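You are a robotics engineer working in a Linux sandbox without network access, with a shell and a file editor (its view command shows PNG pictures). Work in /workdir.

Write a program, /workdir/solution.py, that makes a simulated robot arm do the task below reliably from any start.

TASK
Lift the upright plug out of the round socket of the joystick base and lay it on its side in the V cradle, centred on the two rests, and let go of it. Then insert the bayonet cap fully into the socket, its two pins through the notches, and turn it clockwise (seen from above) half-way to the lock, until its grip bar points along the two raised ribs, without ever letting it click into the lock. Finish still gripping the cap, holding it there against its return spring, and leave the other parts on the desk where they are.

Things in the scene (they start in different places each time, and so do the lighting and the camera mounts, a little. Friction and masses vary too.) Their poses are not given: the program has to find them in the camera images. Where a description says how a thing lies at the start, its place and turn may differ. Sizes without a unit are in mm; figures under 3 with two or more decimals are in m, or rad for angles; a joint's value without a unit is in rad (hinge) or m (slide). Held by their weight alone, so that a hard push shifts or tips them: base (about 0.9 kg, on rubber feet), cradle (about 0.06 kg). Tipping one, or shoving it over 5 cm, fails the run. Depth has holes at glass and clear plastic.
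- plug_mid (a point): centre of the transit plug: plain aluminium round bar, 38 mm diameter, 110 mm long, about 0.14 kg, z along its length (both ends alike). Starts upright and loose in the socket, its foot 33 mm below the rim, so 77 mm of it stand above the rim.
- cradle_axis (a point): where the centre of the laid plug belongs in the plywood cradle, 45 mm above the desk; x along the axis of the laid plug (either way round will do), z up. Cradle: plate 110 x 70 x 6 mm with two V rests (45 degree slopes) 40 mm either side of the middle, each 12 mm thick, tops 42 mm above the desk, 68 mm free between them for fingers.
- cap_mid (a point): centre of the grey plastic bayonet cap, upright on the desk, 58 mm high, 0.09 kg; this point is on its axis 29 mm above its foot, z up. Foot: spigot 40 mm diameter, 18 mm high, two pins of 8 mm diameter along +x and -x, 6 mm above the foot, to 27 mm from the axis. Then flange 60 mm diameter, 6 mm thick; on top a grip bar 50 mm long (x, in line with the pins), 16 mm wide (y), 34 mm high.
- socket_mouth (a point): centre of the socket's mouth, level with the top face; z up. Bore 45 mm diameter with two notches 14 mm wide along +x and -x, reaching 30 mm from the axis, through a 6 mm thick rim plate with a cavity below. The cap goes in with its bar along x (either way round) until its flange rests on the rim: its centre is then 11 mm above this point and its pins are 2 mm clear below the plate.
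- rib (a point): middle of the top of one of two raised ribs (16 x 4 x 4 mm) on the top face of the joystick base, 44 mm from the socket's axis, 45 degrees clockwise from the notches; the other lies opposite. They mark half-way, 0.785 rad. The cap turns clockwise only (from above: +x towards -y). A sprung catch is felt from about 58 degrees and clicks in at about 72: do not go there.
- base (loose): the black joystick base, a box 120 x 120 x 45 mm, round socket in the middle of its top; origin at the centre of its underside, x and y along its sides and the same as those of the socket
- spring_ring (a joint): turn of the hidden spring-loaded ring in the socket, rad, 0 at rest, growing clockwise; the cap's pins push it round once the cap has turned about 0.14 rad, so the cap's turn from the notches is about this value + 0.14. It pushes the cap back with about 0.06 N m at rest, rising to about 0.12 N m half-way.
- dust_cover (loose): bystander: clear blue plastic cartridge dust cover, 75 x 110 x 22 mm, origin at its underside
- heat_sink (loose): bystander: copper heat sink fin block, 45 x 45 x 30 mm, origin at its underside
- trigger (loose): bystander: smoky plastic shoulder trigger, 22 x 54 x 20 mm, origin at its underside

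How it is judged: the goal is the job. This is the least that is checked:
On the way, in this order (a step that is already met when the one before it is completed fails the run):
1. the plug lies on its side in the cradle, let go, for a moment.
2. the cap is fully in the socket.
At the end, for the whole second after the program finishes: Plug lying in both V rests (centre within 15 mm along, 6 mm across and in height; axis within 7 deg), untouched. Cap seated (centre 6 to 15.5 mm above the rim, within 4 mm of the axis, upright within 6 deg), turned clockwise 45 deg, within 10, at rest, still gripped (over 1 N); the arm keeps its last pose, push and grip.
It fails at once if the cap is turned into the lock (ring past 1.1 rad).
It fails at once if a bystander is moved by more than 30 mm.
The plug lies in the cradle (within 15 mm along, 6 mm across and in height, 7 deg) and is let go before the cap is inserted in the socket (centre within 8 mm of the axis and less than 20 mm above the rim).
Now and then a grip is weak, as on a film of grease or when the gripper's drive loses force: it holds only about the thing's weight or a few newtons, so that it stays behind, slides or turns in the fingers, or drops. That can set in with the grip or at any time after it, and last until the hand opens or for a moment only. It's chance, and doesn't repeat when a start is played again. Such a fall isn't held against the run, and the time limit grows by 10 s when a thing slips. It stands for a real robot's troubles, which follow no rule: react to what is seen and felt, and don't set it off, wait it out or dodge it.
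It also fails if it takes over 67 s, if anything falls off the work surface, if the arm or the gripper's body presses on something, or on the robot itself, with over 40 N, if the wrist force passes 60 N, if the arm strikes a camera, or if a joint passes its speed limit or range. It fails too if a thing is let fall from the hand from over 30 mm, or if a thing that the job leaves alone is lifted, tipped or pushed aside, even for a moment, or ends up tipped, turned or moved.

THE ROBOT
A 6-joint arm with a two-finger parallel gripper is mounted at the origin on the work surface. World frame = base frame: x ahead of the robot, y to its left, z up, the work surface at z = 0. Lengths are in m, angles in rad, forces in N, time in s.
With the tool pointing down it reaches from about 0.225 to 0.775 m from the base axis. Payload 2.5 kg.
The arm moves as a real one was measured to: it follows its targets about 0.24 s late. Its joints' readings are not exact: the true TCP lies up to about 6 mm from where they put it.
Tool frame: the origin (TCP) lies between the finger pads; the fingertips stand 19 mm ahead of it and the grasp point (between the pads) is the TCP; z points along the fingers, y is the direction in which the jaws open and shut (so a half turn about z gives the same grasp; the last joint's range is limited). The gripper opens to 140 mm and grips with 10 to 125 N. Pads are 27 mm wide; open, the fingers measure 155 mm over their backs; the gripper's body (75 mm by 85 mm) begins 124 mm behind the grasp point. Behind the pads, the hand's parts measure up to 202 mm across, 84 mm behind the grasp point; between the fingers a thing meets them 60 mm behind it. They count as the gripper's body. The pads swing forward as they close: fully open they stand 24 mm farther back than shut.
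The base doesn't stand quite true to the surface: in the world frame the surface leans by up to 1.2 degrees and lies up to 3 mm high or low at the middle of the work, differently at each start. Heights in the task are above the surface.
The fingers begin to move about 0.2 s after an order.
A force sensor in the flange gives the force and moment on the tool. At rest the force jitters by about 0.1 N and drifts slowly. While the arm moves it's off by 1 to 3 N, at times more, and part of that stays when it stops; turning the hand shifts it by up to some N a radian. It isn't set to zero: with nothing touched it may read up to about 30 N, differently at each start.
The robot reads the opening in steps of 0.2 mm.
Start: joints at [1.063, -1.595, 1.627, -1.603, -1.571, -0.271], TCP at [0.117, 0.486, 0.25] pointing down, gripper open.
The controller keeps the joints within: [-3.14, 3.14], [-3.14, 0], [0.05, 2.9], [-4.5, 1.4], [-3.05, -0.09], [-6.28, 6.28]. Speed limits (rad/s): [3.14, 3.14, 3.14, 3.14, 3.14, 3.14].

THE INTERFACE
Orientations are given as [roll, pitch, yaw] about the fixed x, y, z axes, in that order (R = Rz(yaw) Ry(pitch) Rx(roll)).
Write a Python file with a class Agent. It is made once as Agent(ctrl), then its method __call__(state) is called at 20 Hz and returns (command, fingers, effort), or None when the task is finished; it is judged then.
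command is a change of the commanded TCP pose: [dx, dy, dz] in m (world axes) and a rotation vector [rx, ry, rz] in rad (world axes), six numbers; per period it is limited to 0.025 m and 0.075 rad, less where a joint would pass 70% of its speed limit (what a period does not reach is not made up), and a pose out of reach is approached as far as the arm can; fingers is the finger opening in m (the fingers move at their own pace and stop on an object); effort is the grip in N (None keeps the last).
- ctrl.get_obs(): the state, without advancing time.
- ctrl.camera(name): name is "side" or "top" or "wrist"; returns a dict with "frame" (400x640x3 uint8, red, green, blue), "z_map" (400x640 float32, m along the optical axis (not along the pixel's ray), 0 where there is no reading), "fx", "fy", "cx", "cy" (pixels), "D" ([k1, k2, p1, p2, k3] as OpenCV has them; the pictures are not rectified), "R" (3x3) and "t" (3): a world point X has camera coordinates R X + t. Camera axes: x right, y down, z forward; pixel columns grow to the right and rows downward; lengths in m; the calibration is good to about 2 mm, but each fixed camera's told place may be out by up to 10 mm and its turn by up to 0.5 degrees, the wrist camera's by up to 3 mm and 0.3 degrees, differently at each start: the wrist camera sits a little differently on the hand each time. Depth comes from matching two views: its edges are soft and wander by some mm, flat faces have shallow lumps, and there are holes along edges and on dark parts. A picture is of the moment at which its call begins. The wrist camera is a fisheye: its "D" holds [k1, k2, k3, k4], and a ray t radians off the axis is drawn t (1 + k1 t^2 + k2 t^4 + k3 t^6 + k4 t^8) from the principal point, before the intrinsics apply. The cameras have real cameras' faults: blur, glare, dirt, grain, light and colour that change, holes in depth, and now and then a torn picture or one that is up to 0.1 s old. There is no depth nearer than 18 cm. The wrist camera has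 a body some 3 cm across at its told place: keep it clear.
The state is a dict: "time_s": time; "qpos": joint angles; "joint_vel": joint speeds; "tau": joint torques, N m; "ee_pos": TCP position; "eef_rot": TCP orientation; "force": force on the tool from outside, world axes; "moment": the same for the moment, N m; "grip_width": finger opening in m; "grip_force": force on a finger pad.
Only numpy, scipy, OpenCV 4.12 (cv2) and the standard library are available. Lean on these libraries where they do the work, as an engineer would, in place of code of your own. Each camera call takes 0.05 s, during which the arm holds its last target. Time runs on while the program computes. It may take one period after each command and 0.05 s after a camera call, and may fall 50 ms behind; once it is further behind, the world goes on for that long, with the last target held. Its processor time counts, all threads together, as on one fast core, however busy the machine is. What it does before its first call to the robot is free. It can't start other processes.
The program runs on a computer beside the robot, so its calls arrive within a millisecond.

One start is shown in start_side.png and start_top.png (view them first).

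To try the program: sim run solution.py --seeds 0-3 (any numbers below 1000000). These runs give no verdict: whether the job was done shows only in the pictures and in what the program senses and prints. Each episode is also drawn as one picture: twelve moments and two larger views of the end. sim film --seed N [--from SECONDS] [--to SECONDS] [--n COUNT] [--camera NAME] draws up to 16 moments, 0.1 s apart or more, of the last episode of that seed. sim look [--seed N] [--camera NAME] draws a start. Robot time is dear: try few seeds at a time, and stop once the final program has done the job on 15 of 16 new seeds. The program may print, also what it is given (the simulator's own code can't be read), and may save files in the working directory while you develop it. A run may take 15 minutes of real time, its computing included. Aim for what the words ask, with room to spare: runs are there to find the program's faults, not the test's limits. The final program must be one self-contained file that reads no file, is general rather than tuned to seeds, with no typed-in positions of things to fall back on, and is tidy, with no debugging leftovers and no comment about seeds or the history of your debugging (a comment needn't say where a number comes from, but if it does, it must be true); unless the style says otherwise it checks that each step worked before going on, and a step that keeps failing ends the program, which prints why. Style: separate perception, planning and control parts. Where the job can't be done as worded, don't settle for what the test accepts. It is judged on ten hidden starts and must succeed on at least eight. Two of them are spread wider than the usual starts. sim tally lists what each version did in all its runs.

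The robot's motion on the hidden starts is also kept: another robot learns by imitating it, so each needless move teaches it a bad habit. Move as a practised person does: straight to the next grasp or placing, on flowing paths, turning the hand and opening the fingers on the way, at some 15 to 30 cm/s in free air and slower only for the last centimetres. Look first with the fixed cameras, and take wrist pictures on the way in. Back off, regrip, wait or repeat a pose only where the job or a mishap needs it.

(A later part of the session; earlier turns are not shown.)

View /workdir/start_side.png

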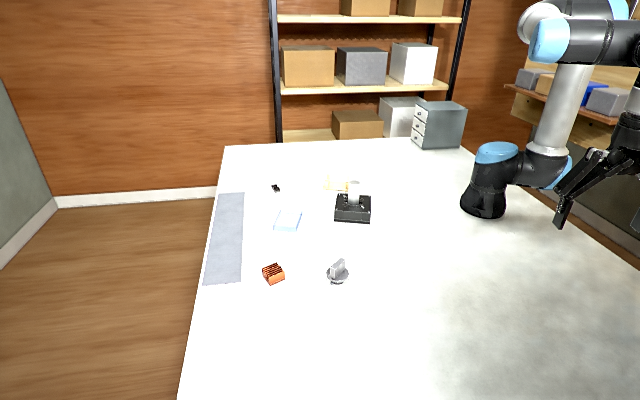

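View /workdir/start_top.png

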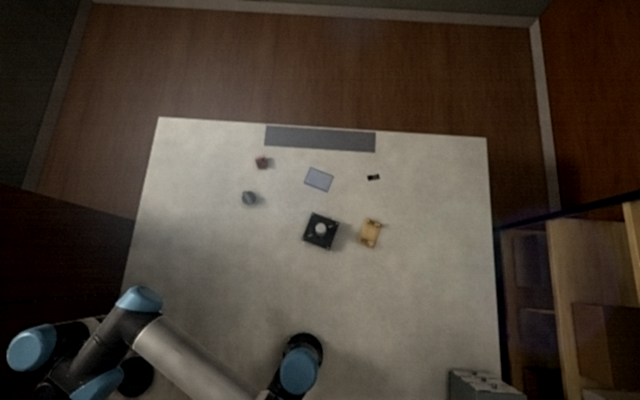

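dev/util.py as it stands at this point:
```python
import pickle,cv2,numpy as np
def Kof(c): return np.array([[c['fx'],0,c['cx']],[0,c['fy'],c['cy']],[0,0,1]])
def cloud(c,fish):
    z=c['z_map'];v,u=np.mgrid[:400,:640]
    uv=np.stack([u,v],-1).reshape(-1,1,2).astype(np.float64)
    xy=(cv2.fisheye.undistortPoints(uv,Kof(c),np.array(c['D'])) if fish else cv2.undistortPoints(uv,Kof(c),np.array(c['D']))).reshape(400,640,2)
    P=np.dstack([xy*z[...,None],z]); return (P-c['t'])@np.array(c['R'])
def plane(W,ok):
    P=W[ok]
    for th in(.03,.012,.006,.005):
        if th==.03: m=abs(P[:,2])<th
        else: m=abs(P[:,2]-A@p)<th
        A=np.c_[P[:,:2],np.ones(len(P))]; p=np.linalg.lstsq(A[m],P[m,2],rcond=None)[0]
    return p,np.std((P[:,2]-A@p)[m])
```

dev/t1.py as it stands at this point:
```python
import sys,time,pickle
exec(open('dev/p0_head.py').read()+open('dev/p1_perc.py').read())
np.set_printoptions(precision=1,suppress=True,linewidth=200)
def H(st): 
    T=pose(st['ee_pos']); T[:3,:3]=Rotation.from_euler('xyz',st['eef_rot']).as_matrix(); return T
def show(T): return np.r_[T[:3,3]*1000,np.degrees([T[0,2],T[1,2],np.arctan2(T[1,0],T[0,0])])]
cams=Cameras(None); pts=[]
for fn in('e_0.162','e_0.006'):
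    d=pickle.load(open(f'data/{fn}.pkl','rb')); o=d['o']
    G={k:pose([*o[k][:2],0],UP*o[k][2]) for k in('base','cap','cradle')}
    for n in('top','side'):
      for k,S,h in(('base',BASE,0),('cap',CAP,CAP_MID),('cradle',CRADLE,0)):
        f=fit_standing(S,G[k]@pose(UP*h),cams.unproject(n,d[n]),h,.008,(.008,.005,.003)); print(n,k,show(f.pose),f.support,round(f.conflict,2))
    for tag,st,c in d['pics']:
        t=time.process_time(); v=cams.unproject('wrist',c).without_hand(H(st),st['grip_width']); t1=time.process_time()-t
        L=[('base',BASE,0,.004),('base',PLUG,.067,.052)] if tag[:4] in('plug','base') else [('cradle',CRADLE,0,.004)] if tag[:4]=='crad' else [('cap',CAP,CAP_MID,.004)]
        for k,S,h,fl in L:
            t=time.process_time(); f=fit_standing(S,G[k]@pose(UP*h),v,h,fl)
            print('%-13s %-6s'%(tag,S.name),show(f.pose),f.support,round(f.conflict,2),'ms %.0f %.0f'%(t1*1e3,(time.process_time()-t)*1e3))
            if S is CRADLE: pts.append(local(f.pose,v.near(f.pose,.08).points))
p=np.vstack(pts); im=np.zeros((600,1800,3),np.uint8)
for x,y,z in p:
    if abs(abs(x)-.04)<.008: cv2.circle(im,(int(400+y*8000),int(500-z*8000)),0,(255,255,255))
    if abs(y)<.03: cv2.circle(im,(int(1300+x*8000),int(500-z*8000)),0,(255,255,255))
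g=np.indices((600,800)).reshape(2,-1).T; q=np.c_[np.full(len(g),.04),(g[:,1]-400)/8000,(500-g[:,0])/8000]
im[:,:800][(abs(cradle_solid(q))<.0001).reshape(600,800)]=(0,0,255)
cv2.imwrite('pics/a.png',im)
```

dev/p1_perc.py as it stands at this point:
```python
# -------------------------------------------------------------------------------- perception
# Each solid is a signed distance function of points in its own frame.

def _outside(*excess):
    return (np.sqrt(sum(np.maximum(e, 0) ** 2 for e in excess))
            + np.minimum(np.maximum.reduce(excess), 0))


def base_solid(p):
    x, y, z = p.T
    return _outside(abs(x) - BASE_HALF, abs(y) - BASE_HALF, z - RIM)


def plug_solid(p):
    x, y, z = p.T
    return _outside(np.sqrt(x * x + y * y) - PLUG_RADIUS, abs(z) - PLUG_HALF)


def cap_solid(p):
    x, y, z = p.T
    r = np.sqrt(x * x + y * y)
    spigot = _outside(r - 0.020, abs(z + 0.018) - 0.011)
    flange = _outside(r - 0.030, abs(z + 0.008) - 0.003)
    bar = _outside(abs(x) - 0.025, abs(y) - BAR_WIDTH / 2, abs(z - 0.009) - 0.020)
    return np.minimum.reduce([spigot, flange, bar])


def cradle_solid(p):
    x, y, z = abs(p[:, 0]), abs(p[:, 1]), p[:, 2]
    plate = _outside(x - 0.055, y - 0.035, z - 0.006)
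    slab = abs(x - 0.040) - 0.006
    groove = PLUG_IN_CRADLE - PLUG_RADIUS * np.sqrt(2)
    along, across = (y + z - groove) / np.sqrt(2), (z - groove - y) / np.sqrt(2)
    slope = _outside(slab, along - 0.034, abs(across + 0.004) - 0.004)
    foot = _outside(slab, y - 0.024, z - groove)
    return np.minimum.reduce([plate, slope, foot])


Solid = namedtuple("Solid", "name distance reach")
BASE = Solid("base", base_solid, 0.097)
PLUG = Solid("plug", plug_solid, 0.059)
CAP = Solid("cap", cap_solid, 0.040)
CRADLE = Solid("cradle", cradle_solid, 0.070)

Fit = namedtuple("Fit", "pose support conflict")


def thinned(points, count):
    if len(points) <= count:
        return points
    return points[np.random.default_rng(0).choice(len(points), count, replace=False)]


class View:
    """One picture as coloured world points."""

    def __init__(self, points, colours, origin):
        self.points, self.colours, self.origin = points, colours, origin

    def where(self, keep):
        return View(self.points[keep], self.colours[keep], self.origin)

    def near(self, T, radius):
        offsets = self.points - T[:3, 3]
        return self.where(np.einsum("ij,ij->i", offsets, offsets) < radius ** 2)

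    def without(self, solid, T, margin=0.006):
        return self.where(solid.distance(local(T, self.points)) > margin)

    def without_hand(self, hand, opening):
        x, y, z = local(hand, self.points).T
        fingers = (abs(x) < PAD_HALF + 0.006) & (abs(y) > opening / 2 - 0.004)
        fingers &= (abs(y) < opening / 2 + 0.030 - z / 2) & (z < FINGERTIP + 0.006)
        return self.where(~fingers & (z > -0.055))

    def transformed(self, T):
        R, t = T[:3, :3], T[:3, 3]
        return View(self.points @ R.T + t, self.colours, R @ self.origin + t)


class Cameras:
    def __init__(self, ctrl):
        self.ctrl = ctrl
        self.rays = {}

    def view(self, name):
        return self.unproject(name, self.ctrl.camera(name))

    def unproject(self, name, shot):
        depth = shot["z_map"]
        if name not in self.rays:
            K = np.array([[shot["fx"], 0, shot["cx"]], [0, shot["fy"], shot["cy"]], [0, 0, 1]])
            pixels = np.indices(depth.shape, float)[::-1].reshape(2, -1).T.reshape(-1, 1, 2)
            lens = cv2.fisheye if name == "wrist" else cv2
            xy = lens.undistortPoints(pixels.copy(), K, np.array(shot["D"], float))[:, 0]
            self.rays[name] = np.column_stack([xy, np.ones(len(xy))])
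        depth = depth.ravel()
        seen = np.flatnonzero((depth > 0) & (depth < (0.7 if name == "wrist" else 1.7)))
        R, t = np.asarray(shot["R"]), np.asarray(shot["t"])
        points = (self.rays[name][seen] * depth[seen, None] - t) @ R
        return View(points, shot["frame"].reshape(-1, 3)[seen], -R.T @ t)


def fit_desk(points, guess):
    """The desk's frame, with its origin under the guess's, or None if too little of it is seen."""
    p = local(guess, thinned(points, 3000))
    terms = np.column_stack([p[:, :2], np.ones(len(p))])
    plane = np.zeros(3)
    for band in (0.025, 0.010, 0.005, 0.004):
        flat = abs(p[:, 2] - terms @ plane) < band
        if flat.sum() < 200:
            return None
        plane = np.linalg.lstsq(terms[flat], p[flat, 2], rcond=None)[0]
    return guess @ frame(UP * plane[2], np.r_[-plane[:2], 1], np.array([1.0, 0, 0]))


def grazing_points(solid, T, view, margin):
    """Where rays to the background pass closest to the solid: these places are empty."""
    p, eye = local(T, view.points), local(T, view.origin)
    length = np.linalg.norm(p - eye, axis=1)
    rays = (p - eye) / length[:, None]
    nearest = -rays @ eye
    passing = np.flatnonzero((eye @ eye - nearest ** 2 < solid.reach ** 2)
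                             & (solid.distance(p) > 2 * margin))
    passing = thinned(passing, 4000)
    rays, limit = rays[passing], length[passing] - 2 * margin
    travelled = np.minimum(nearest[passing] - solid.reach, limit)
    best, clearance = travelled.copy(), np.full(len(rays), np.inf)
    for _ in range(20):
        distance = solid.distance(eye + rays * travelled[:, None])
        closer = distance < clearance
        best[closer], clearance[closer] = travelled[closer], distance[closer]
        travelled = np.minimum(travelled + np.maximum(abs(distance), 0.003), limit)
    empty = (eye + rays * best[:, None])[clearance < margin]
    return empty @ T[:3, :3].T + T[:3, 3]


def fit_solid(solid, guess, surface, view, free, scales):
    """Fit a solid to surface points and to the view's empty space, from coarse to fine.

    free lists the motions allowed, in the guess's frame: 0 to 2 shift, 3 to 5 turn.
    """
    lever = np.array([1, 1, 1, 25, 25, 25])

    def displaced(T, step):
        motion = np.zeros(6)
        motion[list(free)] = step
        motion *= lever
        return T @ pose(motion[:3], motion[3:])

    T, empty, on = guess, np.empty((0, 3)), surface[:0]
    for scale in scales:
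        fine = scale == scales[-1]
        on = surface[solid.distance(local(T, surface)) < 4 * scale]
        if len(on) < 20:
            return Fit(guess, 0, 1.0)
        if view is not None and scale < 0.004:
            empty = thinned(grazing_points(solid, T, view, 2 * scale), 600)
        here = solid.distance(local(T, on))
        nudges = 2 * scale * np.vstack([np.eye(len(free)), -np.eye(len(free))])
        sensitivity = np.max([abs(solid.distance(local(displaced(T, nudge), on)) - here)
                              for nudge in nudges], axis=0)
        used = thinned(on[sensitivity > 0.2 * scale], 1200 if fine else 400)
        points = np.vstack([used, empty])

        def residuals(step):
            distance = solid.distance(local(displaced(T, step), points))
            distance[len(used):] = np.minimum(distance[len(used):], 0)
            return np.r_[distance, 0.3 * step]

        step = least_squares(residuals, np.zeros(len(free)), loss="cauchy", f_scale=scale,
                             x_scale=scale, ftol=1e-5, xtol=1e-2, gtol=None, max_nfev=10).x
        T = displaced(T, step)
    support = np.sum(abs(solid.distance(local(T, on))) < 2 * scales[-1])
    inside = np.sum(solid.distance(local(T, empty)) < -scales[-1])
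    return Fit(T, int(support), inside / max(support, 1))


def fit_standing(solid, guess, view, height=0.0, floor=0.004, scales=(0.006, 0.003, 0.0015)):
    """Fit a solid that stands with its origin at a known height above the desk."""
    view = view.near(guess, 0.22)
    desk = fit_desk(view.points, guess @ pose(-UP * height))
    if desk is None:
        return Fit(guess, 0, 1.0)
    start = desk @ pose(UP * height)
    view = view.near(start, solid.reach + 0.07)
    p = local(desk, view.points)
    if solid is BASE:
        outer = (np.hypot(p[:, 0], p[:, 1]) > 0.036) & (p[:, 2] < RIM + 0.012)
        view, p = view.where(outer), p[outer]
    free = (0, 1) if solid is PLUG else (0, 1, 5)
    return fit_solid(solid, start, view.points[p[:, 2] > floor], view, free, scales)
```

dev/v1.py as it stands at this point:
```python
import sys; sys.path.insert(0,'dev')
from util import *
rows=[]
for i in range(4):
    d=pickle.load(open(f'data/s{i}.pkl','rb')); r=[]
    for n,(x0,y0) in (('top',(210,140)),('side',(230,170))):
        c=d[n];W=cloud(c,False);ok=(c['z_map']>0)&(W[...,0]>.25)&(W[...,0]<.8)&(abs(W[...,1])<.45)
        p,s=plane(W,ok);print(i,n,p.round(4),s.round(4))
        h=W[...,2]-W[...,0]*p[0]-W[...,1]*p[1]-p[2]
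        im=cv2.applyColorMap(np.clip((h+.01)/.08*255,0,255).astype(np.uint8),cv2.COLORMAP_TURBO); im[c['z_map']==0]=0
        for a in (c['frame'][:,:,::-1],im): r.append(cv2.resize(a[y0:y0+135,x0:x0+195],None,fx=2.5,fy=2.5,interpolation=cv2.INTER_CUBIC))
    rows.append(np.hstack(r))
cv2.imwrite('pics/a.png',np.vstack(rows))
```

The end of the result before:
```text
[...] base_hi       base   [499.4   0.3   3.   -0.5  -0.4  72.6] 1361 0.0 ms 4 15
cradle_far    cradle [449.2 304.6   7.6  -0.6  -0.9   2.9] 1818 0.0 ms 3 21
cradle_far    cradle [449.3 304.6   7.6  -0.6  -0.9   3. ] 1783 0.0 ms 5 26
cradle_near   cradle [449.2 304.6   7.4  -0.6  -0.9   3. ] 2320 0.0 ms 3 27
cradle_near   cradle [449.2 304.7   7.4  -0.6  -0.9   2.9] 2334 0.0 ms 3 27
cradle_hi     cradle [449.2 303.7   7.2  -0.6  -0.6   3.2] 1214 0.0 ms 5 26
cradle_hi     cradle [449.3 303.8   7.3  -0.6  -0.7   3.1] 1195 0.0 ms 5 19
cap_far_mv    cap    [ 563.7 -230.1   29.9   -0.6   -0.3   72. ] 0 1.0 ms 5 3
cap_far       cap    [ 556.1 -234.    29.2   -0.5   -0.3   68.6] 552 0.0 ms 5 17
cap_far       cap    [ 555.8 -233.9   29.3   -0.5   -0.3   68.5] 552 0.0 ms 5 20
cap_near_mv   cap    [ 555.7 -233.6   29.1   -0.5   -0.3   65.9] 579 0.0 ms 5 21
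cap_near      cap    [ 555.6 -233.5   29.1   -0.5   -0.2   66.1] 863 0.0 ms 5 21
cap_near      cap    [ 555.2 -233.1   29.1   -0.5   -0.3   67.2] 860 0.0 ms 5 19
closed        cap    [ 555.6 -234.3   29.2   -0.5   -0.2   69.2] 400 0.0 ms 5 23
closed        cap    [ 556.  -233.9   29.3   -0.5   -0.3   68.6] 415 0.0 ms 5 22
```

```bash
cd /workdir; python3 - <<'E'
s=open('dev/p1_perc.py').read()
a=s.index("        here = solid.distance(local(T, on))"); b=s.index("        points = np.vstack([used, empty])")
s=s[:a]+"        used = thinned(on, 2500 if fine else 600)\n"+s[b:]
open('dev/p1_perc.py','w').write(s)
E
cat > dev/p2_scene.py <<'E'
class HeightMap:
    """Heights above the desk on a grid over the work area, for finding things without a guess."""

    CELL, CORNER, SHAPE = 0.004, np.array([0.20, -0.56]), (165, 280)

    def __init__(self, points):
        """points are in the desk's frame."""
        points = points[(points[:, 2] > -0.02) & (points[:, 2] < 0.07)]
        edges = [c + self.CELL * (np.arange(n + 1) - 0.5) for c, n in zip(self.CORNER, self.SHAPE)]
        count, total = (
            cv2.GaussianBlur(np.histogram2d(*points[:, :2].T, edges, weights=w)[0], (0, 0), 0.6)
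            for w in (None, points[:, 2]))
        self.known = (count > 0.1).astype(np.float32)
        self.height = (total / np.maximum(count, 1e-3)).astype(np.float32)

    def take(self, solid, height, symmetry):
        """Best match of a standing solid as (pose, score near 1); its cells are then used up."""
        half = int(solid.reach / self.CELL) + 2
        across = np.arange(-2 * half, 2 * half + 1) * self.CELL / 2
        grid = np.stack(np.meshgrid(across, across, np.arange(0, 0.06, 0.003), indexing="ij"), -1)
        inside = solid.distance(grid.reshape(-1, 3) - UP * height).reshape(grid.shape[:3]) < 5e-4
        relief = cv2.GaussianBlur((inside * grid[..., 2]).max(2).astype(np.float32), (0, 0), 1.8)
        best = None
        for degrees in range(0, symmetry, 6):
            turn = cv2.getRotationMatrix2D((2 * half, 2 * half), degrees, 1)
            shape = cv2.warpAffine(relief, turn, relief.shape)[::2, ::2].copy()
            match = (2 * cv2.filter2D(self.height * self.known, -1, shape)
                     - cv2.filter2D(self.known, -1, shape ** 2)) / np.sum(shape ** 2)
            _, score, _, cell = cv2.minMaxLoc(match)
            if best is None or score > best[0]:
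                best = score, cell[::-1], degrees, shape
        score, cell, degrees, shape = best
        spot = np.zeros_like(self.known)
        spot[cell] = 1
        covered = cv2.dilate(spot, (shape[::-1, ::-1] > 0.002).astype(np.uint8))
        self.known *= 1 - cv2.dilate(covered, np.ones((5, 5)))
        position = np.r_[self.CORNER + self.CELL * np.array(cell), height]
        return pose(position, UP * np.radians(degrees)), score


def notch_evidence(base, view):
    """Positive if the notches lie along the base frame's x, negative if along its y."""
    view = view.near(base, BASE.reach)
    p, eye = local(base, view.points), local(base, view.origin)
    clear = p[:, 2] < RIM + 0.012
    p, brightness = p[clear], view.colours[clear].mean(axis=1) + 10
    if len(p) < 100:
        return 0.0

    def patches(level, angle, radius, half_length, half_width):
        crossing = eye + (p - eye) * ((level - eye[2]) / (p[:, 2] - eye[2]))[:, None]
        along, across, _ = abs(local(yawed(angle), crossing)).T
        return (abs(along - radius) < half_length) & (across < half_width)

    evidence = 0.0
    ribs = [patches(RIM + 0.003, a, 0.044, 0.007, 0.003) for a in (-HALF_WAY, HALF_WAY)]
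    if min(map(np.sum, ribs)) >= 4:
        evidence += np.log(brightness[ribs[0]].mean() / brightness[ribs[1]].mean())
    notches = [patches(RIM, a, 0.0265, 0.0025, 0.005) for a in (0, np.pi / 2)]
    if min(map(np.sum, notches)) >= 8:
        deep = p[:, 2] < RIM - 0.005
        evidence += deep[notches[0]].mean() - deep[notches[1]].mean()
    return evidence


class Track:
    """A pose, as the median of its latest measurements."""

    def __init__(self, guess, memory=5):
        self.pose = guess
        self.seen = deque(maxlen=memory)

    def add(self, fit, support):
        good = fit.support >= support and fit.conflict < 0.15
        if good:
            self.seen.append(fit.pose)
            self.pose = median_pose(self.seen)
        return good


class Scene:
    """Where the things are, from the fixed cameras first and from the wrist camera later."""

    WORK_AREA = pose([0.53, 0, 0])
    FIXED_SCALES = (0.008, 0.005, 0.003)

    def __init__(self, ctrl):
        self.cameras = Cameras(ctrl)
        self.base = self.cradle = self.plug = self.cap = None
        self.registration = {}
        self.notch_votes = 0.0

    def survey(self):
        """Find everything with the fixed cameras, brought into line by the base they both see."""
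        views, bases = {}, {}
        for name in ("top", "side"):
            view = self.cameras.view(name).near(self.WORK_AREA, 0.6)
            desk = fit_desk(view.near(self.WORK_AREA, 0.35).points, np.eye(4))
            if desk is None:
                continue
            guess, score = HeightMap(local(desk, view.points)).take(BASE, 0, 90)
            fit = fit_standing(BASE, desk @ guess, view, 0, 0.008, self.FIXED_SCALES)
            if score > 0.4 and fit.support > 150:
                views[name], bases[name] = view, fit.pose
        if not views:
            raise Mishap("the base is not seen")
        base = next(iter(bases.values()))
        self.registration = {name: self.alignment(bases[name], base) for name in views}
        views = [view.transformed(self.registration[name]) for name, view in views.items()]
        desk = fit_desk(views[0].near(self.WORK_AREA, 0.35).points, np.eye(4))
        heights = HeightMap(local(desk, np.vstack([view.points for view in views])))
        heights.take(BASE, 0, 90)
        found = []
        for solid, height in ((CAP, CAP_MID), (CRADLE, 0)):
            guess, score = heights.take(solid, height, 180)
            if score < 0.35:
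                raise Mishap(f"the {solid.name} is not seen")
            fit = fit_standing(solid, desk @ guess, views[0], height, 0.008, self.FIXED_SCALES)
            found.append(fit.pose if fit.support > 80 else desk @ guess)
        self.base, self.plug = Track(base), Track(base @ pose(UP * PLUG_IN_SOCKET))
        self.cap, self.cradle = map(Track, found)
        self.notch_votes = sum(notch_evidence(base, view) for view in views)

    @staticmethod
    def alignment(seen, true):
        """The shift and tilt, without a turn about the vertical, from one pose to another."""
        tilt = pose(rotvec=np.cross(seen[:3, 2], true[:3, 2]))
        return pose(true[:3, 3]) @ tilt @ pose(-seen[:3, 3])

    def realign(self, surveyed_base):
        """Pass on what the wrist camera has learnt of the fixed cameras' error."""
        correction = self.alignment(surveyed_base, self.base.pose)
        self.registration = {name: correction @ T for name, T in self.registration.items()}
        self.cap, self.cradle = (Track(correction @ t.pose) for t in (self.cap, self.cradle))

    def socket(self):
        """The base's frame, turned so that x runs through the notches."""
        return self.base.pose @ yawed(0 if self.notch_votes > 0 else np.pi / 2)

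    def see_base(self, view):
        fit = fit_standing(BASE, self.base.pose, view)
        if self.base.add(fit, 400):
            self.notch_votes += notch_evidence(fit.pose, view)

    def see_upright_plug(self, view):
        self.plug.add(fit_standing(PLUG, self.plug.pose, view, PLUG_IN_SOCKET, RIM + 0.007), 150)

    def see_cradle(self, view):
        self.cradle.add(fit_standing(CRADLE, self.cradle.pose, view), 300)

    def see_cap(self, view):
        self.cap.add(fit_standing(CAP, self.cap.pose, view, CAP_MID), 250)


def fit_held(solid, held, hand, view):
    """A held thing's pose in the tool frame. It can slide on the pads and pivot between them."""
    view = view.transformed(inverse(hand)).near(held, solid.reach + 0.06)
    surface = view.near(held, solid.reach + 0.02).points
    return fit_solid(solid, held, surface, view, (0, 1, 2, 4), (0.003, 0.0015))


E
cat > dev/p3_plan.py <<'E'
# ---------------------------------------------------------------------------------- planning

UPPER_ARM, FOREARM = 0.425, 0.392
SHOULDER_HEIGHT, WRIST_OFFSET, WRIST_LINK, WRIST_TO_TCP = 0.163, 0.134, 0.100, 0.3245
JOINT_LOW = np.array([-2.9, -2.9, 0.45, -4.2, -2.7, -5.8])
JOINT_HIGH = np.array([2.9, -0.2, 2.6, 1.1, -0.45, 5.8])
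CAP_GRIP = frame([0, 0, 0.020], -UP, np.array([1.0, 0, 0]))     # the cap in the tool frame


def joints_for(hand, near):
    """Joint angles for a hand pose with the elbow up, or None if it is awkward to reach."""
    x, z = hand[:3, 0], hand[:3, 2]
    wrist = hand[:3, 3] - WRIST_TO_TCP * z
    radius = np.hypot(*wrist[:2])
    if radius < 0.24:
        return None
    pan = np.arctan2(wrist[1], wrist[0]) - np.arcsin(WRIST_OFFSET / radius)
    out, side = np.array([np.cos(pan), np.sin(pan), 0]), np.array([-np.sin(pan), np.cos(pan), 0])
    link = unit(np.cross(z, side))
    end = wrist - WRIST_LINK * link
    r, h = end @ out, end[2] - SHOULDER_HEIGHT
    elbow = np.arccos(np.clip((r * r + h * h - UPPER_ARM ** 2 - FOREARM ** 2)
                              / (2 * UPPER_ARM * FOREARM), -1, 1))
    lift = -np.arctan2(h, r) - np.arctan2(FOREARM * np.sin(elbow),
                                          UPPER_ARM + FOREARM * np.cos(elbow))
    pitch = -np.arctan2(link[2], link @ out) - np.pi / 2
    roll = np.arctan2(x @ np.cross(z, link), x @ link)
    roll = near[5] + (roll - near[5] + np.pi) % (2 * np.pi) - np.pi
    q = np.array([pan, lift, elbow, pitch - lift - elbow, -np.arccos(z @ side), roll])
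    return q if np.all((JOINT_LOW < q) & (q < JOINT_HIGH)) else None


def joint_path(start, end, q, steps=4):
    """Joint angles along the straight move between two hand poses, or None."""
    offset, turn = end[:3, 3] - start[:3, 3], turn_between(start, end)
    path = [q]
    for share in np.arange(1, steps + 1) / steps:
        path.append(joints_for(moved(start, share * offset, share * turn), path[-1]))
        if path[-1] is None:
            return None
    return np.array(path)


def route_cost(poses, q):
    """Joint travel through a list of hand poses, plus a charge for a stretched or folded elbow."""
    cost = 0.0
    for start, end in zip(poses, poses[1:]):
        path = joint_path(start, end, q, 3)
        if path is None:
            return np.inf
        q = path[-1]
        cost += np.linalg.norm(np.diff(path, axis=0), axis=1).sum()
        cost += 3 * max(0, abs(q[2] - 1.6) - 0.7)
    return cost


def cheapest(options, route, q):
    """The option whose route of hand poses costs least."""
    options = list(options)
    costs = [route_cost(route(option), q) for option in options]
    if not options or not np.isfinite(min(costs)):
        raise Mishap("no way to reach it")
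    return options[int(np.argmin(costs))]


def backed_off(hand, distance):
    return hand @ pose(-UP * distance)


def plug_grip(slant, along=0.011, ahead=0.004):
    """The plug in the tool frame, its axis at a slant to the fingers and its foot in view.

    The plug's x is the side that faces away from the hand, and so downwards in the cradle.
    """
    axis = -np.array([np.sin(slant), 0, np.cos(slant)])
    return frame(UP * ahead - axis * along, axis, UP)


def plug_in_cradle(cradle, sense):
    return cradle @ frame(UP * PLUG_IN_CRADLE, np.array([sense, 0.0, 0]), -UP)


def plan_upright_plug(hand, q, plug, cradle):
    """Grip the plug at a slant, so that the hand also slants down once the plug is level.

    Returns the plug's pose turned to suit the hand, the grip, and which way round it is laid.
    """
    def route(option):
        spin, slant, sense = option
        to_hand = inverse(plug_grip(slant))
        pick = plug @ yawed(spin) @ to_hand
        return [hand, backed_off(pick, 0.05), plug_in_cradle(cradle, sense) @ to_hand]

    options = product(np.radians(np.arange(0, 360, 20)), np.radians([55]), (1, -1))
    spin, slant, sense = cheapest(options, route, q)
    return plug @ yawed(spin), plug_grip(slant), sense


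def cap_in_socket(socket, flip, turn=0.0):
    return socket @ pose(UP * CAP_SEATED) @ yawed(flip - turn)


def plan_cap(hand, q, cap, socket):
    """Which way round to grip the cap and to insert it, for the least turning of the wrist."""
    def route(flips):
        things = cap @ yawed(flips[0]), cap_in_socket(socket, flips[1])
        return [hand] + [thing @ inverse(CAP_GRIP) for thing in things]

    return cheapest(product((0, np.pi), repeat=2), route, q)


E
cat > dev/p4_ctrl.py <<'E'
# ----------------------------------------------------------------------------------- control

class Stroke:
    """One straight move with soft ends. Strokes that overlap in time add up to a curved path."""

    def __init__(self, offset, turn, duration, ramp):
        self.offset, self.turn = offset, turn
        cruise = np.ones(max(1, int(np.ceil(duration / PERIOD))))
        speeds = np.convolve(cruise, np.hanning(round(ramp / PERIOD) + 2)[1:-1])
        self.shares = np.r_[0, np.cumsum(speeds) / speeds.sum()]
        self.step = 0

    @property
    def share(self):
        return self.shares[self.step]

    @property
    def time_left(self):
        return (len(self.shares) - 1 - self.step) * PERIOD

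    def advance(self):
        self.step = min(self.step + 1, len(self.shares) - 1)


class Arm:
    """Turns goals into commands, one for each period, and keeps the latest readings."""

    TURN_RATE, JOINT_RATE = 1.1, 1.6
    FORCE_LIMIT = 30.0

    def __init__(self, ctrl):
        self.ctrl = ctrl
        self.wrenches = deque(maxlen=6)
        self.read(ctrl.get_obs())
        self.strokes = []
        self.origin = self.target = self.goal = self.hand
        self.opening, self.effort = self.width, None

    def read(self, state):
        self.hand = pose(state["ee_pos"], Rotation.from_euler("xyz", state["eef_rot"]).as_rotvec())
        self.q, self.time = np.array(state["qpos"]), state["time_s"]
        self.width, self.squeeze = state["grip_width"], state["grip_force"]
        self.wrench = np.r_[state["force"], state["moment"]]
        self.wrenches.append(self.wrench)

    def steady_wrench(self):
        return np.median(self.wrenches, axis=0)

    def move(self, goal, speed, ramp=0.4, turn_rate=TURN_RATE):
        """Add a stroke from the present goal to a new one."""
        offset, turn = goal[:3, 3] - self.goal[:3, 3], turn_between(self.goal, goal)
        duration = max(np.linalg.norm(offset) / speed, np.linalg.norm(turn) / turn_rate)
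        if duration > 0.5:
            q = joints_for(self.goal, self.q)
            path = None if q is None else joint_path(self.goal, goal, q, 6)
            if path is not None:
                duration = max(duration, 6 * abs(np.diff(path, axis=0)).max() / self.JOINT_RATE)
        stroke = Stroke(offset, turn, duration, ramp)
        self.strokes.append(stroke)
        self.goal = goal
        return stroke

    def steer(self, goal):
        """Bend the motion under way towards a corrected goal."""
        return self.move(goal, 0.08, 0.25, 0.4)

    def nudge(self, offset):
        """Shift the whole motion at once."""
        self.origin, self.goal = shifted(self.origin, offset), shifted(self.goal, offset)

    def halt(self, at=None):
        self.strokes = []
        self.origin = self.goal = self.target if at is None else at

    @property
    def time_left(self):
        return max([stroke.time_left for stroke in self.strokes], default=0.0)

    def arrived(self, tolerance):
        return (self.time_left < 0.11 and gap(self.hand, self.goal) < tolerance
                and np.linalg.norm(turn_between(self.hand, self.goal)) < 8 * tolerance)

    def command(self):
        wanted = self.origin
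        for stroke in self.strokes:
            stroke.advance()
            wanted = moved(wanted, stroke.share * stroke.offset, stroke.share * stroke.turn)
        if self.time_left == 0:
            self.halt(wanted)
        offset, turn = wanted[:3, 3] - self.target[:3, 3], turn_between(self.target, wanted)
        excess = max(1, np.linalg.norm(offset) / 0.022, np.linalg.norm(turn) / 0.07)
        self.target = moved(self.target, offset / excess, turn / excess)
        return np.r_[offset, turn] / excess, self.opening, self.effort


E
cat > dev/p5_job.py <<'E'
# --------------------------------------------------------------------------------------- job
# Steps are generators: each yield lets one period pass.

class Job:
    TRAVEL, CAREFUL = 0.28, 0.10

    def __init__(self, ctrl):
        self.arm, self.scene = Arm(ctrl), Scene(ctrl)
        self.held = None

    def say(self, text):
        print(f"{self.arm.time:5.1f} s  {text}")

    def wrist_view(self):
        self.arm.read(self.arm.ctrl.get_obs())
        return self.scene.cameras.view("wrist").without_hand(self.arm.hand, self.arm.width)

    def until(self, done, timeout=8.0):
        deadline = self.arm.time + timeout
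        while not done():
            if self.arm.time > deadline:
                raise Mishap("the arm does not get there")
            yield

    def pause(self, seconds):
        for _ in range(round(seconds / PERIOD)):
            yield

    def home_in(self, aim, look, done, timeout=4.0):
        """Take wrist pictures on the move, and steer by them."""
        deadline = self.arm.time + timeout
        while not done():
            if self.arm.time > deadline:
                raise Mishap("the wrist camera does not find it")
            look(self.wrist_view())
            self.arm.steer(aim())
            yield
            yield

    def grip(self, width, effort):
        arm = self.arm
        yield from self.until(lambda: arm.arrived(0.003))
        arm.opening, arm.effort = 0.0, effort
        yield from self.until(lambda: arm.squeeze > 0.6 * effort or arm.width < width / 2, 2)
        self.say(f"grip {arm.width:.4f} {arm.squeeze:.1f}")

    def press(self, direction, distance, speed, force):
        """Creep on until something pushes back. Returns whether it did."""
        arm = self.arm
        free = arm.steady_wrench()
        arm.move(shifted(arm.goal, direction * distance), speed, 0.15)
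        while not arm.arrived(0.0007):
            if (free - arm.wrench)[:3] @ direction > force:
                arm.halt(shifted(arm.goal, direction * (direction @ (arm.hand - arm.goal)[:3, 3])))
                return True
            yield
        return False

    def see_held(self, solid, view):
        fit = fit_held(solid, self.held.pose, self.arm.hand, view)
        self.held.add(fit, 100)
        return view.without(solid, self.arm.hand @ self.held.pose)

    def run(self):
        arm, scene = self.arm, self.scene
        scene.survey()
        surveyed = scene.base.pose
        plug, grip, sense = plan_upright_plug(arm.hand, arm.q, scene.plug.pose, scene.cradle.pose)
        scene.plug = Track(plug)
        pick = lambda: scene.plug.pose @ inverse(grip)

        def look(view):
            scene.see_base(view)
            scene.see_upright_plug(view)

        arm.opening = 0.08
        stroke = arm.move(backed_off(pick(), 0.08), self.TRAVEL, 0.5)
        yield from self.until(lambda: stroke.time_left < 0.55)
        yield from self.home_in(lambda: backed_off(pick(), 0.08), look,
                                lambda: stroke.time_left < 0.35 and len(scene.plug.seen) >= 2)
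        stroke = arm.move(pick(), 0.14)
        yield from self.home_in(pick, look, lambda: stroke.time_left < 0.4)
        scene.realign(surveyed)
        yield from self.grip(0.038, 40)
        self.held = Track(inverse(arm.hand) @ scene.plug.pose, 3)
        up = scene.base.pose[:3, 2]
        stroke = arm.move(shifted(arm.goal, up * 0.07), 0.18)
        yield from self.until(lambda: stroke.share > 0.6)
        place = lambda h: shifted(plug_in_cradle(scene.cradle.pose, sense) @ inverse(self.held.pose), up * h)
        stroke = arm.move(place(0.06), self.TRAVEL)
        look = lambda view: scene.see_cradle(self.see_held(PLUG, view))
        yield from self.until(lambda: stroke.time_left < 0.6)
        yield from self.home_in(lambda: place(0.06), look, lambda: stroke.time_left < 0.3)
        stroke = arm.move(place(0.006), self.CAREFUL)
        yield from self.home_in(lambda: place(0.006), look, lambda: stroke.time_left < 0.15)
        yield from self.until(lambda: arm.arrived(0.004))
        hit = yield from self.press(-up, 0.014, 0.012, 3.5)
        self.say(f"laid {hit} {local(scene.cradle.pose, (arm.hand @ self.held.pose)[:3, 3]).round(4)}")
        arm.opening = 0.06
        yield from self.until(lambda: arm.width > 0.05)
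        stroke = arm.move(shifted(arm.goal, up * 0.07), 0.18)
        yield from self.until(lambda: stroke.share > 0.7)
        self.wrist_view()
        yield
        flips = plan_cap(arm.goal, arm.q, scene.cap.pose, scene.socket())
        scene.cap = Track(scene.cap.pose @ yawed(flips[0]))
        pick = lambda: scene.cap.pose @ inverse(CAP_GRIP)
        stroke = arm.move(backed_off(pick(), 0.08), self.TRAVEL)
        yield
        self.wrist_view()
        yield from self.until(lambda: stroke.time_left < 0.4)
        yield from self.home_in(lambda: backed_off(pick(), 0.08), scene.see_cap,
                                lambda: stroke.time_left < 0.3 and len(scene.cap.seen) >= 1)
        stroke = arm.move(pick(), 0.13)
        yield from self.home_in(pick, scene.see_cap, lambda: stroke.time_left < 0.3)
        yield from self.grip(0.016, 60)
        self.held = Track(CAP_GRIP, 7)
        scene.base = Track(scene.base.pose, 7)
        stroke = arm.move(shifted(arm.goal, up * 0.08), 0.2)
        yield from self.until(lambda: stroke.share > 0.5)
        place = lambda h: cap_in_socket(scene.socket(), flips[1]) @ pose(UP * (SPIGOT + h)) @ inverse(self.held.pose)
        stroke = arm.move(place(0.035), self.TRAVEL)
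        look = lambda view: scene.see_base(self.see_held(CAP, view))
        yield from self.until(lambda: stroke.time_left < 0.3)
        stroke = arm.move(place(0.006), 0.06)
        yield from self.home_in(lambda: place(0.006), look, lambda: stroke.time_left < 0.15)
        yield from self.until(lambda: arm.arrived(0.002))
        hit = yield from self.press(-up, 0.03, 0.015, 4)
        depth = local(scene.socket(), (arm.hand @ self.held.pose)[:3, 3])
        self.say(f"in {hit} {depth.round(4)} votes {scene.notch_votes:.2f}")
        yield from self.pause(0.5)
        if depth[2] < CAP_SEATED + 0.004:
            arm.move(arm.goal @ pose([self.held.pose[0, 3], 0, 0]) @ yawed(HALF_WAY) @ pose([-self.held.pose[0, 3], 0, 0]), 0.05, 0.4, 0.6)
            yield from self.until(lambda: arm.arrived(0.001))
        look(self.wrist_view())
        yield from self.pause(0.5)


class Agent:
    def __init__(self, ctrl):
        self.job = Job(ctrl)
        self.steps = self.job.run()

    def __call__(self, state):
        self.job.arm.read(state)
        try:
            next(self.steps)
        except StopIteration:
            return None
        except (Mishap, GiveUp) as reason:
            self.job.say(f"giving up: {reason}")
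            return None
        return self.job.arm.command()
E
cat > dev/tail.py <<'E'


import pickle, time as _t
_A=Agent; _add=Track.add; FITS=[]; NOW=[0]
def add(s,fit,support):
    g=_add(s,fit,support); T=fit.pose
    name=[k for k,v in list(vars(JOB[0].scene).items())+list(vars(JOB[0]).items()) if v is s]
    FITS.append((NOW[0],name,T.copy(),fit.support,fit.conflict,g)); return g
Track.add=add; JOB=[None]
class Spy:
    def __init__(s,c): s.c=c; s.pics=[]
    def get_obs(s): return s.c.get_obs()
    def camera(s,n):
        st=s.c.get_obs(); d=s.c.camera(n); s.pics.append((n,st,d)); NOW[0]=st['time_s']; return d
class Agent(_A):
    def __init__(s,c):
        s.spy=Spy(c); super().__init__(s.spy); s.log=[]; JOB[0]=s.job
    def __call__(s,st):
        t=_t.process_time()
        try: r=super().__call__(st)
        except Exception:
            import traceback; traceback.print_exc(file=__import__('sys').stdout); r=None
        if r is not None and 'FAULT' in globals(): r=FAULT(s,st,r)
        s.log.append(dict(st,target=s.job.arm.target.copy(),cmd=r,cpu=_t.process_time()-t))
        if r is None:
            for n in('wrist','side','top'): s.spy.camera(n)
            fn='/workdir/data/r_%d.pkl'%(abs(s.log[0]['force'][0])*1000)
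            pickle.dump(dict(log=s.log,pics=s.spy.pics,fits=FITS),open(fn,'wb')); print(fn)
        return r
E
cat > dev/build.sh <<'E'
cd /workdir; cat dev/p[0-9]_*.py > solution.py; cat solution.py dev/tail.py > dev/logged.py
E
sh dev/build.sh
cat > dev/t2.py <<'E'
import sys,time,pickle; sys.path.insert(0,'/workdir')
from solution import *
np.set_printoptions(precision=2,suppress=True,linewidth=200)
def show(T): return np.r_[T[:3,3]*1000,np.degrees([T[0,2],T[1,2],np.arctan2(T[1,0],T[0,0])])]
class C:
    def __init__(s,d): s.d=d
    def camera(s,n): return s.d[n]
    def get_obs(s): return s.d['st']
if __name__=='__main__':
  for i in range(4):
    d=pickle.load(open(f'data/s{i}.pkl','rb')); j=Job(C(d)); t=time.process_time(); j.scene.survey(); s=j.scene; t1=time.process_time()
    print(i,show(s.base.pose),show(s.cap.pose),show(s.cradle.pose),s.notch_votes)
    plug,grip,sense=plan_upright_plug(j.arm.hand,j.arm.q,s.plug.pose,s.cradle.pose)
    print(t1-t,time.process_time()-t1,joints_for(j.arm.hand,j.arm.q)-j.arm.q,show(plug),sense,joints_for(plug@inverse(grip),j.arm.q),joints_for(plug_in_cradle(s.cradle.pose,sense)@inverse(grip),j.arm.q))
E
OPENBLAS_NUM_THREADS=1 python3 dev/t2.py
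```

```text
0 [548.1  -66.93   5.65   0.02  -0.75  66.98] [629.35 330.9   38.93   0.01  -0.77 156.52] [ 484.04 -243.82    3.1     0.07   -0.63   15.28] -1.585611461859445
0.876397965 0.02697240100000009 [-0.  0.  0. -0.  0. -0.] [548.13 -67.8   72.64   0.02  -0.75 -93.02] -1 [ 0.11 -1.13  1.82 -2.04 -2.5  -1.29] [-1.12 -1.51  2.32 -2.49 -0.97 -1.35]
1 [540.86 160.1   -4.02   1.08  -0.23  17.8 ] [524.29 328.03  26.76   1.14  -0.24  33.13] [ 510.61 -234.92   -5.49    1.02   -0.52   12.11] 1.3264636577904816
0.9223649030000003 0.03615553599999988 [-0.  0.  0. -0.  0. -0.] [542.12 159.82  62.96   1.08  -0.23 -82.21] -1 [ 0.49 -1.    1.57 -1.67 -2.43 -1.  ] [-1.04 -1.46  2.31 -2.62 -1.01 -1.19]
2 [509.99   5.44   6.42  -0.27  -0.67  72.21] [ 562.79 -228.8    32.36   -0.47   -0.93   70.15] [460.46 305.39  10.59  -0.49  -0.98   0.04] -2.3164808761677707
0.9432532949999999 0.03406484399999998 [-0.  0.  0. -0.  0. -0.] [509.68   4.65  73.42  -0.27  -0.67 -87.79] 1 [ 0.26 -1.19  1.9  -1.98 -2.49 -1.2 ] [ 0.24 -0.93  1.25 -1.3  -1.42 -2.95]
3 [511.86 -82.15   0.05  -1.12   0.03   4.55] [513.29 280.71  29.2   -1.09   0.15 125.54] [ 562.6  -306.85    0.98   -1.01    0.02  175.45] 1.985000932728128
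0.924302505 0.03466285499999966 [-0.  0.  0. -0.  0. -0.] [510.56 -82.12  67.03  -1.12   0.03 -95.45] 1 [ 0.1  -1.18  1.92 -2.07 -2.51 -1.24] [-0.98 -1.32  2.21 -2.89 -1.09 -0.79]
```

```bash
cd /workdir; sim run dev/logged.py --seeds 1-2
```

```text
seed 1: stopped at 23.12 s: the program stopped with an error, or used up its computing time (23.12 s, 0.47 s of it while the program computed)
  peaks (forces smoothed over 0.04 s; joint_speed as a share of its limit): {'wrist_N': 11.26, 'joint_speed': 0.31}
  printed:
    Traceback (most recent call last):
      File "/workdir/dev/logged.py", line 842, in __call__
        pickle.dump(dict(log=s.log,pics=s.spy.pics,fits=FITS),open(fn,'wb')); print(fn)
        ~~~~~~~~~~~^^^^^^^^^^^^^^^^^^^^^^^^^^^^^^^^^^^^^^^^^^^^^^^^^^^^^^^^^
    OSError: [Errno 27] File too large
      5.0 s  grip 0.0359 41.8
     10.3 s  laid True [ 0.0001 -0.0001  0.0394]
     15.4 s  grip 0.0138 53.8
     19.9 s  in True [-0.      0.0004  0.0557] votes 27.95
seed 2: stopped at 24.09 s: the program stopped with an error, or used up its computing time (24.09 s, 0.59 s of it while the program computed)
  peaks (forces smoothed over 0.04 s; joint_speed as a share of its limit): {'wrist_N': 26.94, 'joint_speed': 0.31}
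  printed:
    Traceback (most recent call last):
      File "/workdir/dev/logged.py", line 842, in __call__
        pickle.dump(dict(log=s.log,pics=s.spy.pics,fits=FITS),open(fn,'wb')); print(fn)
        ~~~~~~~~~~~^^^^^^^^^^^^^^^^^^^^^^^^^^^^^^^^^^^^^^^^^^^^^^^^^^^^^^^^^
    OSError: [Errno 27] File too large
      5.2 s  grip 0.0359 41.4
     10.2 s  laid True [-0.      0.      0.0427]
     15.5 s  grip 0.0138 54.2
     20.9 s  in True [-0.0002  0.0003  0.0558] votes -17.40
seed 1 drawn, picture: /workdir/pics/film_8_1.png
seed 2 drawn, picture: /workdir/pics/film_8_2.png
2 run
```

View /workdir/pics/film_8_2.png

```bash
cd /workdir; ls -la data; df -h . | tail -1; rm data/r_*; python3 - <<'E'
s=open('dev/tail.py').read()
s=s.replace("""            fn='/workdir/data/r_%d.pkl'%(abs(s.log[0]['force'][0])*1000)
            pickle.dump(dict(log=s.log,pics=s.spy.pics,fits=FITS),open(fn,'wb')); print(fn)
""","""            fn='/workdir/data/r_%d'%(abs(s.log[0]['force'][0])*1000)
            import os,glob; os.makedirs(fn,exist_ok=True)
            for f in glob.glob(fn+'/*'): os.remove(f)
            pickle.dump(dict(log=s.log,fits=FITS),open(fn+'/log.pkl','wb')); print(fn)
            for i,(n,st,d) in enumerate(s.spy.pics):
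                d=dict(d,frame=cv2.imencode('.jpg',d['frame'],[1,97])[1],z_map=cv2.imencode('.png',np.clip(d['z_map']*1e4,0,65535).astype(np.uint16))[1])
                pickle.dump((n,st,d),open(fn+'/p%03d.pkl'%i,'wb'))
""")
open('dev/tail.py','w').write(s)
E
cat > dev/lg.py <<'E'
import sys,time,pickle,glob; sys.path.insert(0,'/workdir')
from solution import *
np.set_printoptions(precision=1,suppress=True,linewidth=200)
def show(T): return np.r_[T[:3,3]*1000,np.degrees([T[0,2],T[1,2],np.arctan2(T[1,0],T[0,0])])]
def H(st): return pose(st['ee_pos'],Rotation.from_euler('xyz',st['eef_rot']).as_rotvec())
def load(r): return pickle.load(open(f'/workdir/data/r_{r}/log.pkl','rb'))
def pics(r):
    out=[]
    for f in sorted(glob.glob(f'/workdir/data/r_{r}/p*.pkl')):
        n,st,d=pickle.load(open(f,'rb')); d['frame']=cv2.imdecode(d['frame'],1); d['z_map']=cv2.imdecode(d['z_map'],-1).astype(np.float32)/1e4; out.append((n,st,d))
    return out
if __name__=='__main__':
    cmd,r=sys.argv[1:3]; a,b=(map(float,sys.argv[3:5]) if len(sys.argv)>4 else (0,999)); d=load(r)
    if cmd=='fits':
        for t,n,T,s,c,g in sorted(d['fits'],key=lambda f:(f[1],f[0])):
            if a<=t<=b: print('%.2f'%t,n,show(T),s,'%.2f'%c,'' if g else 'REJ')
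    if cmd=='log':
        for l in d['log']:
            if a<=l['time_s']<=b: print('%.2f'%l['time_s'],l['ee_pos']*1000,(l['target'][:3,3]-l['ee_pos'])*1000,'yaw %.1f'%np.degrees(l['eef_rot'][2]),l['force'],'mz %.3f w %.1f g %.1f cpu %.0f'%(l['moment'][2],l['grip_width']*1000,l['grip_force'],l['cpu']*1000))
    if cmd=='pics':
        from util import cloud
        P=[p for p in pics(r) if a<=p[1]['time_s']<=b]; P=[P[i] for i in np.unique(np.linspace(0,len(P)-1,12).round().astype(int))]; ims=[]
        for n,st,c in P:
            h=cloud(c,n=='wrist')[...,2]
            im=cv2.applyColorMap(np.clip((h+.01)/.14*255,0,255).astype(np.uint8),cv2.COLORMAP_TURBO); im[c['z_map']==0]=0
            f=c['frame'][:,:,::-1].astype(float); f=np.clip(f*130/f[130:280,240:400].mean()*.8,0,255).astype(np.uint8)
            x=np.hstack([cv2.resize(x[130:280,240:400],None,fx=1.7,fy=1.9,interpolation=cv2.INTER_CUBIC) for x in(f,im)])
            cv2.putText(x,'%.2f'%st['time_s'],(5,15),0,.5,(0,0,255)); ims.append(x)
        while len(ims)%3: ims.append(ims[0]*0)
        cv2.imwrite('/workdir/pics/a.png',np.vstack([np.hstack(ims[i:i+3]) for i in range(0,len(ims),3)]))
    if cmd=='plot':
        L=d['log']; t=np.array([l['time_s'] for l in L]); p=np.array([l['ee_pos'] for l in L]); im=np.full((800,1600,3),255,np.uint8)
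        v=np.linalg.norm(np.gradient(p,t,axis=0),axis=1); F=np.array([l['force'] for l in L]); F-=F[0]
        w=np.r_[0,[np.linalg.norm(turn_between(H(x),H(y)))/(y['time_s']-x['time_s']) for x,y in zip(L,L[1:])]]
        X=t/t[-1]*1590
        for k in range(int(t[-1])+1): cv2.line(im,(int(k/t[-1]*1590),0),(int(k/t[-1]*1590),800),(230,)*3); cv2.putText(im,str(k),(int(k/t[-1]*1590),795),0,.4,0)
        for y in range(0,800,100): cv2.line(im,(0,y),(1600,y),(200,)*3)
        for y,c in((400-v*1000,(0,0,0)),(400-p[:,2]*1000,(255,0,0)),(400-w*200,(0,160,0)),(400-np.array([l['grip_width'] for l in L])*1000,(200,0,200)),(650-F[:,0]*10,(0,0,255)),(650-F[:,1]*10,(0,180,0)),(650-F[:,2]*10,(255,0,0))):
            cv2.polylines(im,[np.c_[X,y].astype(np.int32)],False,c,1,cv2.LINE_AA)
        cv2.imwrite('/workdir/pics/b.png',im)
E
sh dev/build.sh; sim run dev/logged.py --seeds 2-3
```

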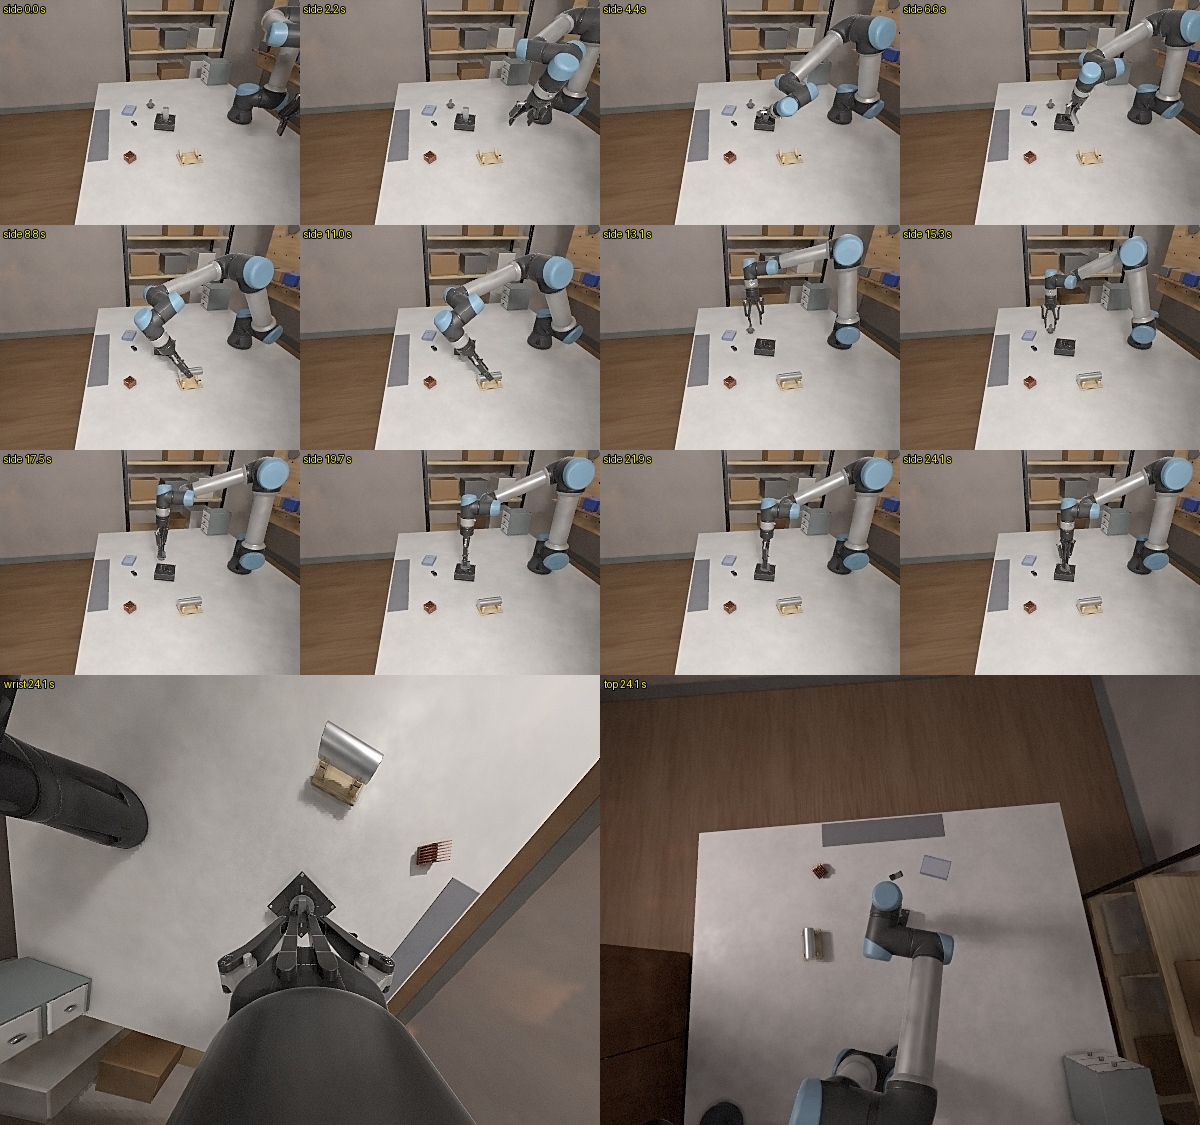

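```text
total 254128
drwxr-xr-x 2 agent agent     4096 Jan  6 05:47 .
drwxr-xr-x 5 agent agent     4096 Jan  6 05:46 ..
-rw-r--r-- 1 agent agent 45065107 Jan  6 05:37 e_0.006.pkl
-rw-r--r-- 1 agent agent 45065107 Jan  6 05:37 e_0.162.pkl
-rw-r--r-- 1 agent agent 67108864 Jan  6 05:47 r_227.pkl
-rw-r--r-- 1 agent agent 67108864 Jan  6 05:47 r_481.pkl
-rw-r--r-- 1 agent agent  8962732 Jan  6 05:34 s0.pkl
-rw-r--r-- 1 agent agent  8962732 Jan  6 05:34 s1.pkl
-rw-r--r-- 1 agent agent  8962732 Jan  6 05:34 s2.pkl
-rw-r--r-- 1 agent agent  8962732 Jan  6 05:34 s3.pkl
/dev/vda        252G  2.0G   80G   3% /
seed 2: ran (25.55 s, 0.85 s of it while the program computed)
  peaks (forces smoothed over 0.04 s; joint_speed as a share of its limit): {'wrist_N': 26.79, 'joint_speed': 0.31}
  printed:
      5.2 s  grip 0.0359 41.4
     10.2 s  laid True [-0.      0.      0.0427]
     15.6 s  grip 0.0138 53.8
     20.8 s  in True [-0.0002  0.0003  0.0559] votes -17.68
    /workdir/data/r_227
seed 3: ran (25.71 s, 0.81 s of it while the program computed)
  peaks (forces smoothed over 0.04 s; joint_speed as a share of its limit): {'wrist_N': 21.88, 'joint_speed': 0.38}
  printed:
      5.5 s  grip 0.0358 41.5
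     10.5 s  laid True [ 0.     -0.      0.0426]
     16.0 s  grip 0.0138 52.3
     21.1 s  in True [-0.0001 -0.      0.0559] votes 24.17
    /workdir/data/r_2455
seed 2 drawn, picture: /workdir/pics/film_10_2.png
seed 3 drawn, picture: /workdir/pics/film_10_3.png
2 run
```

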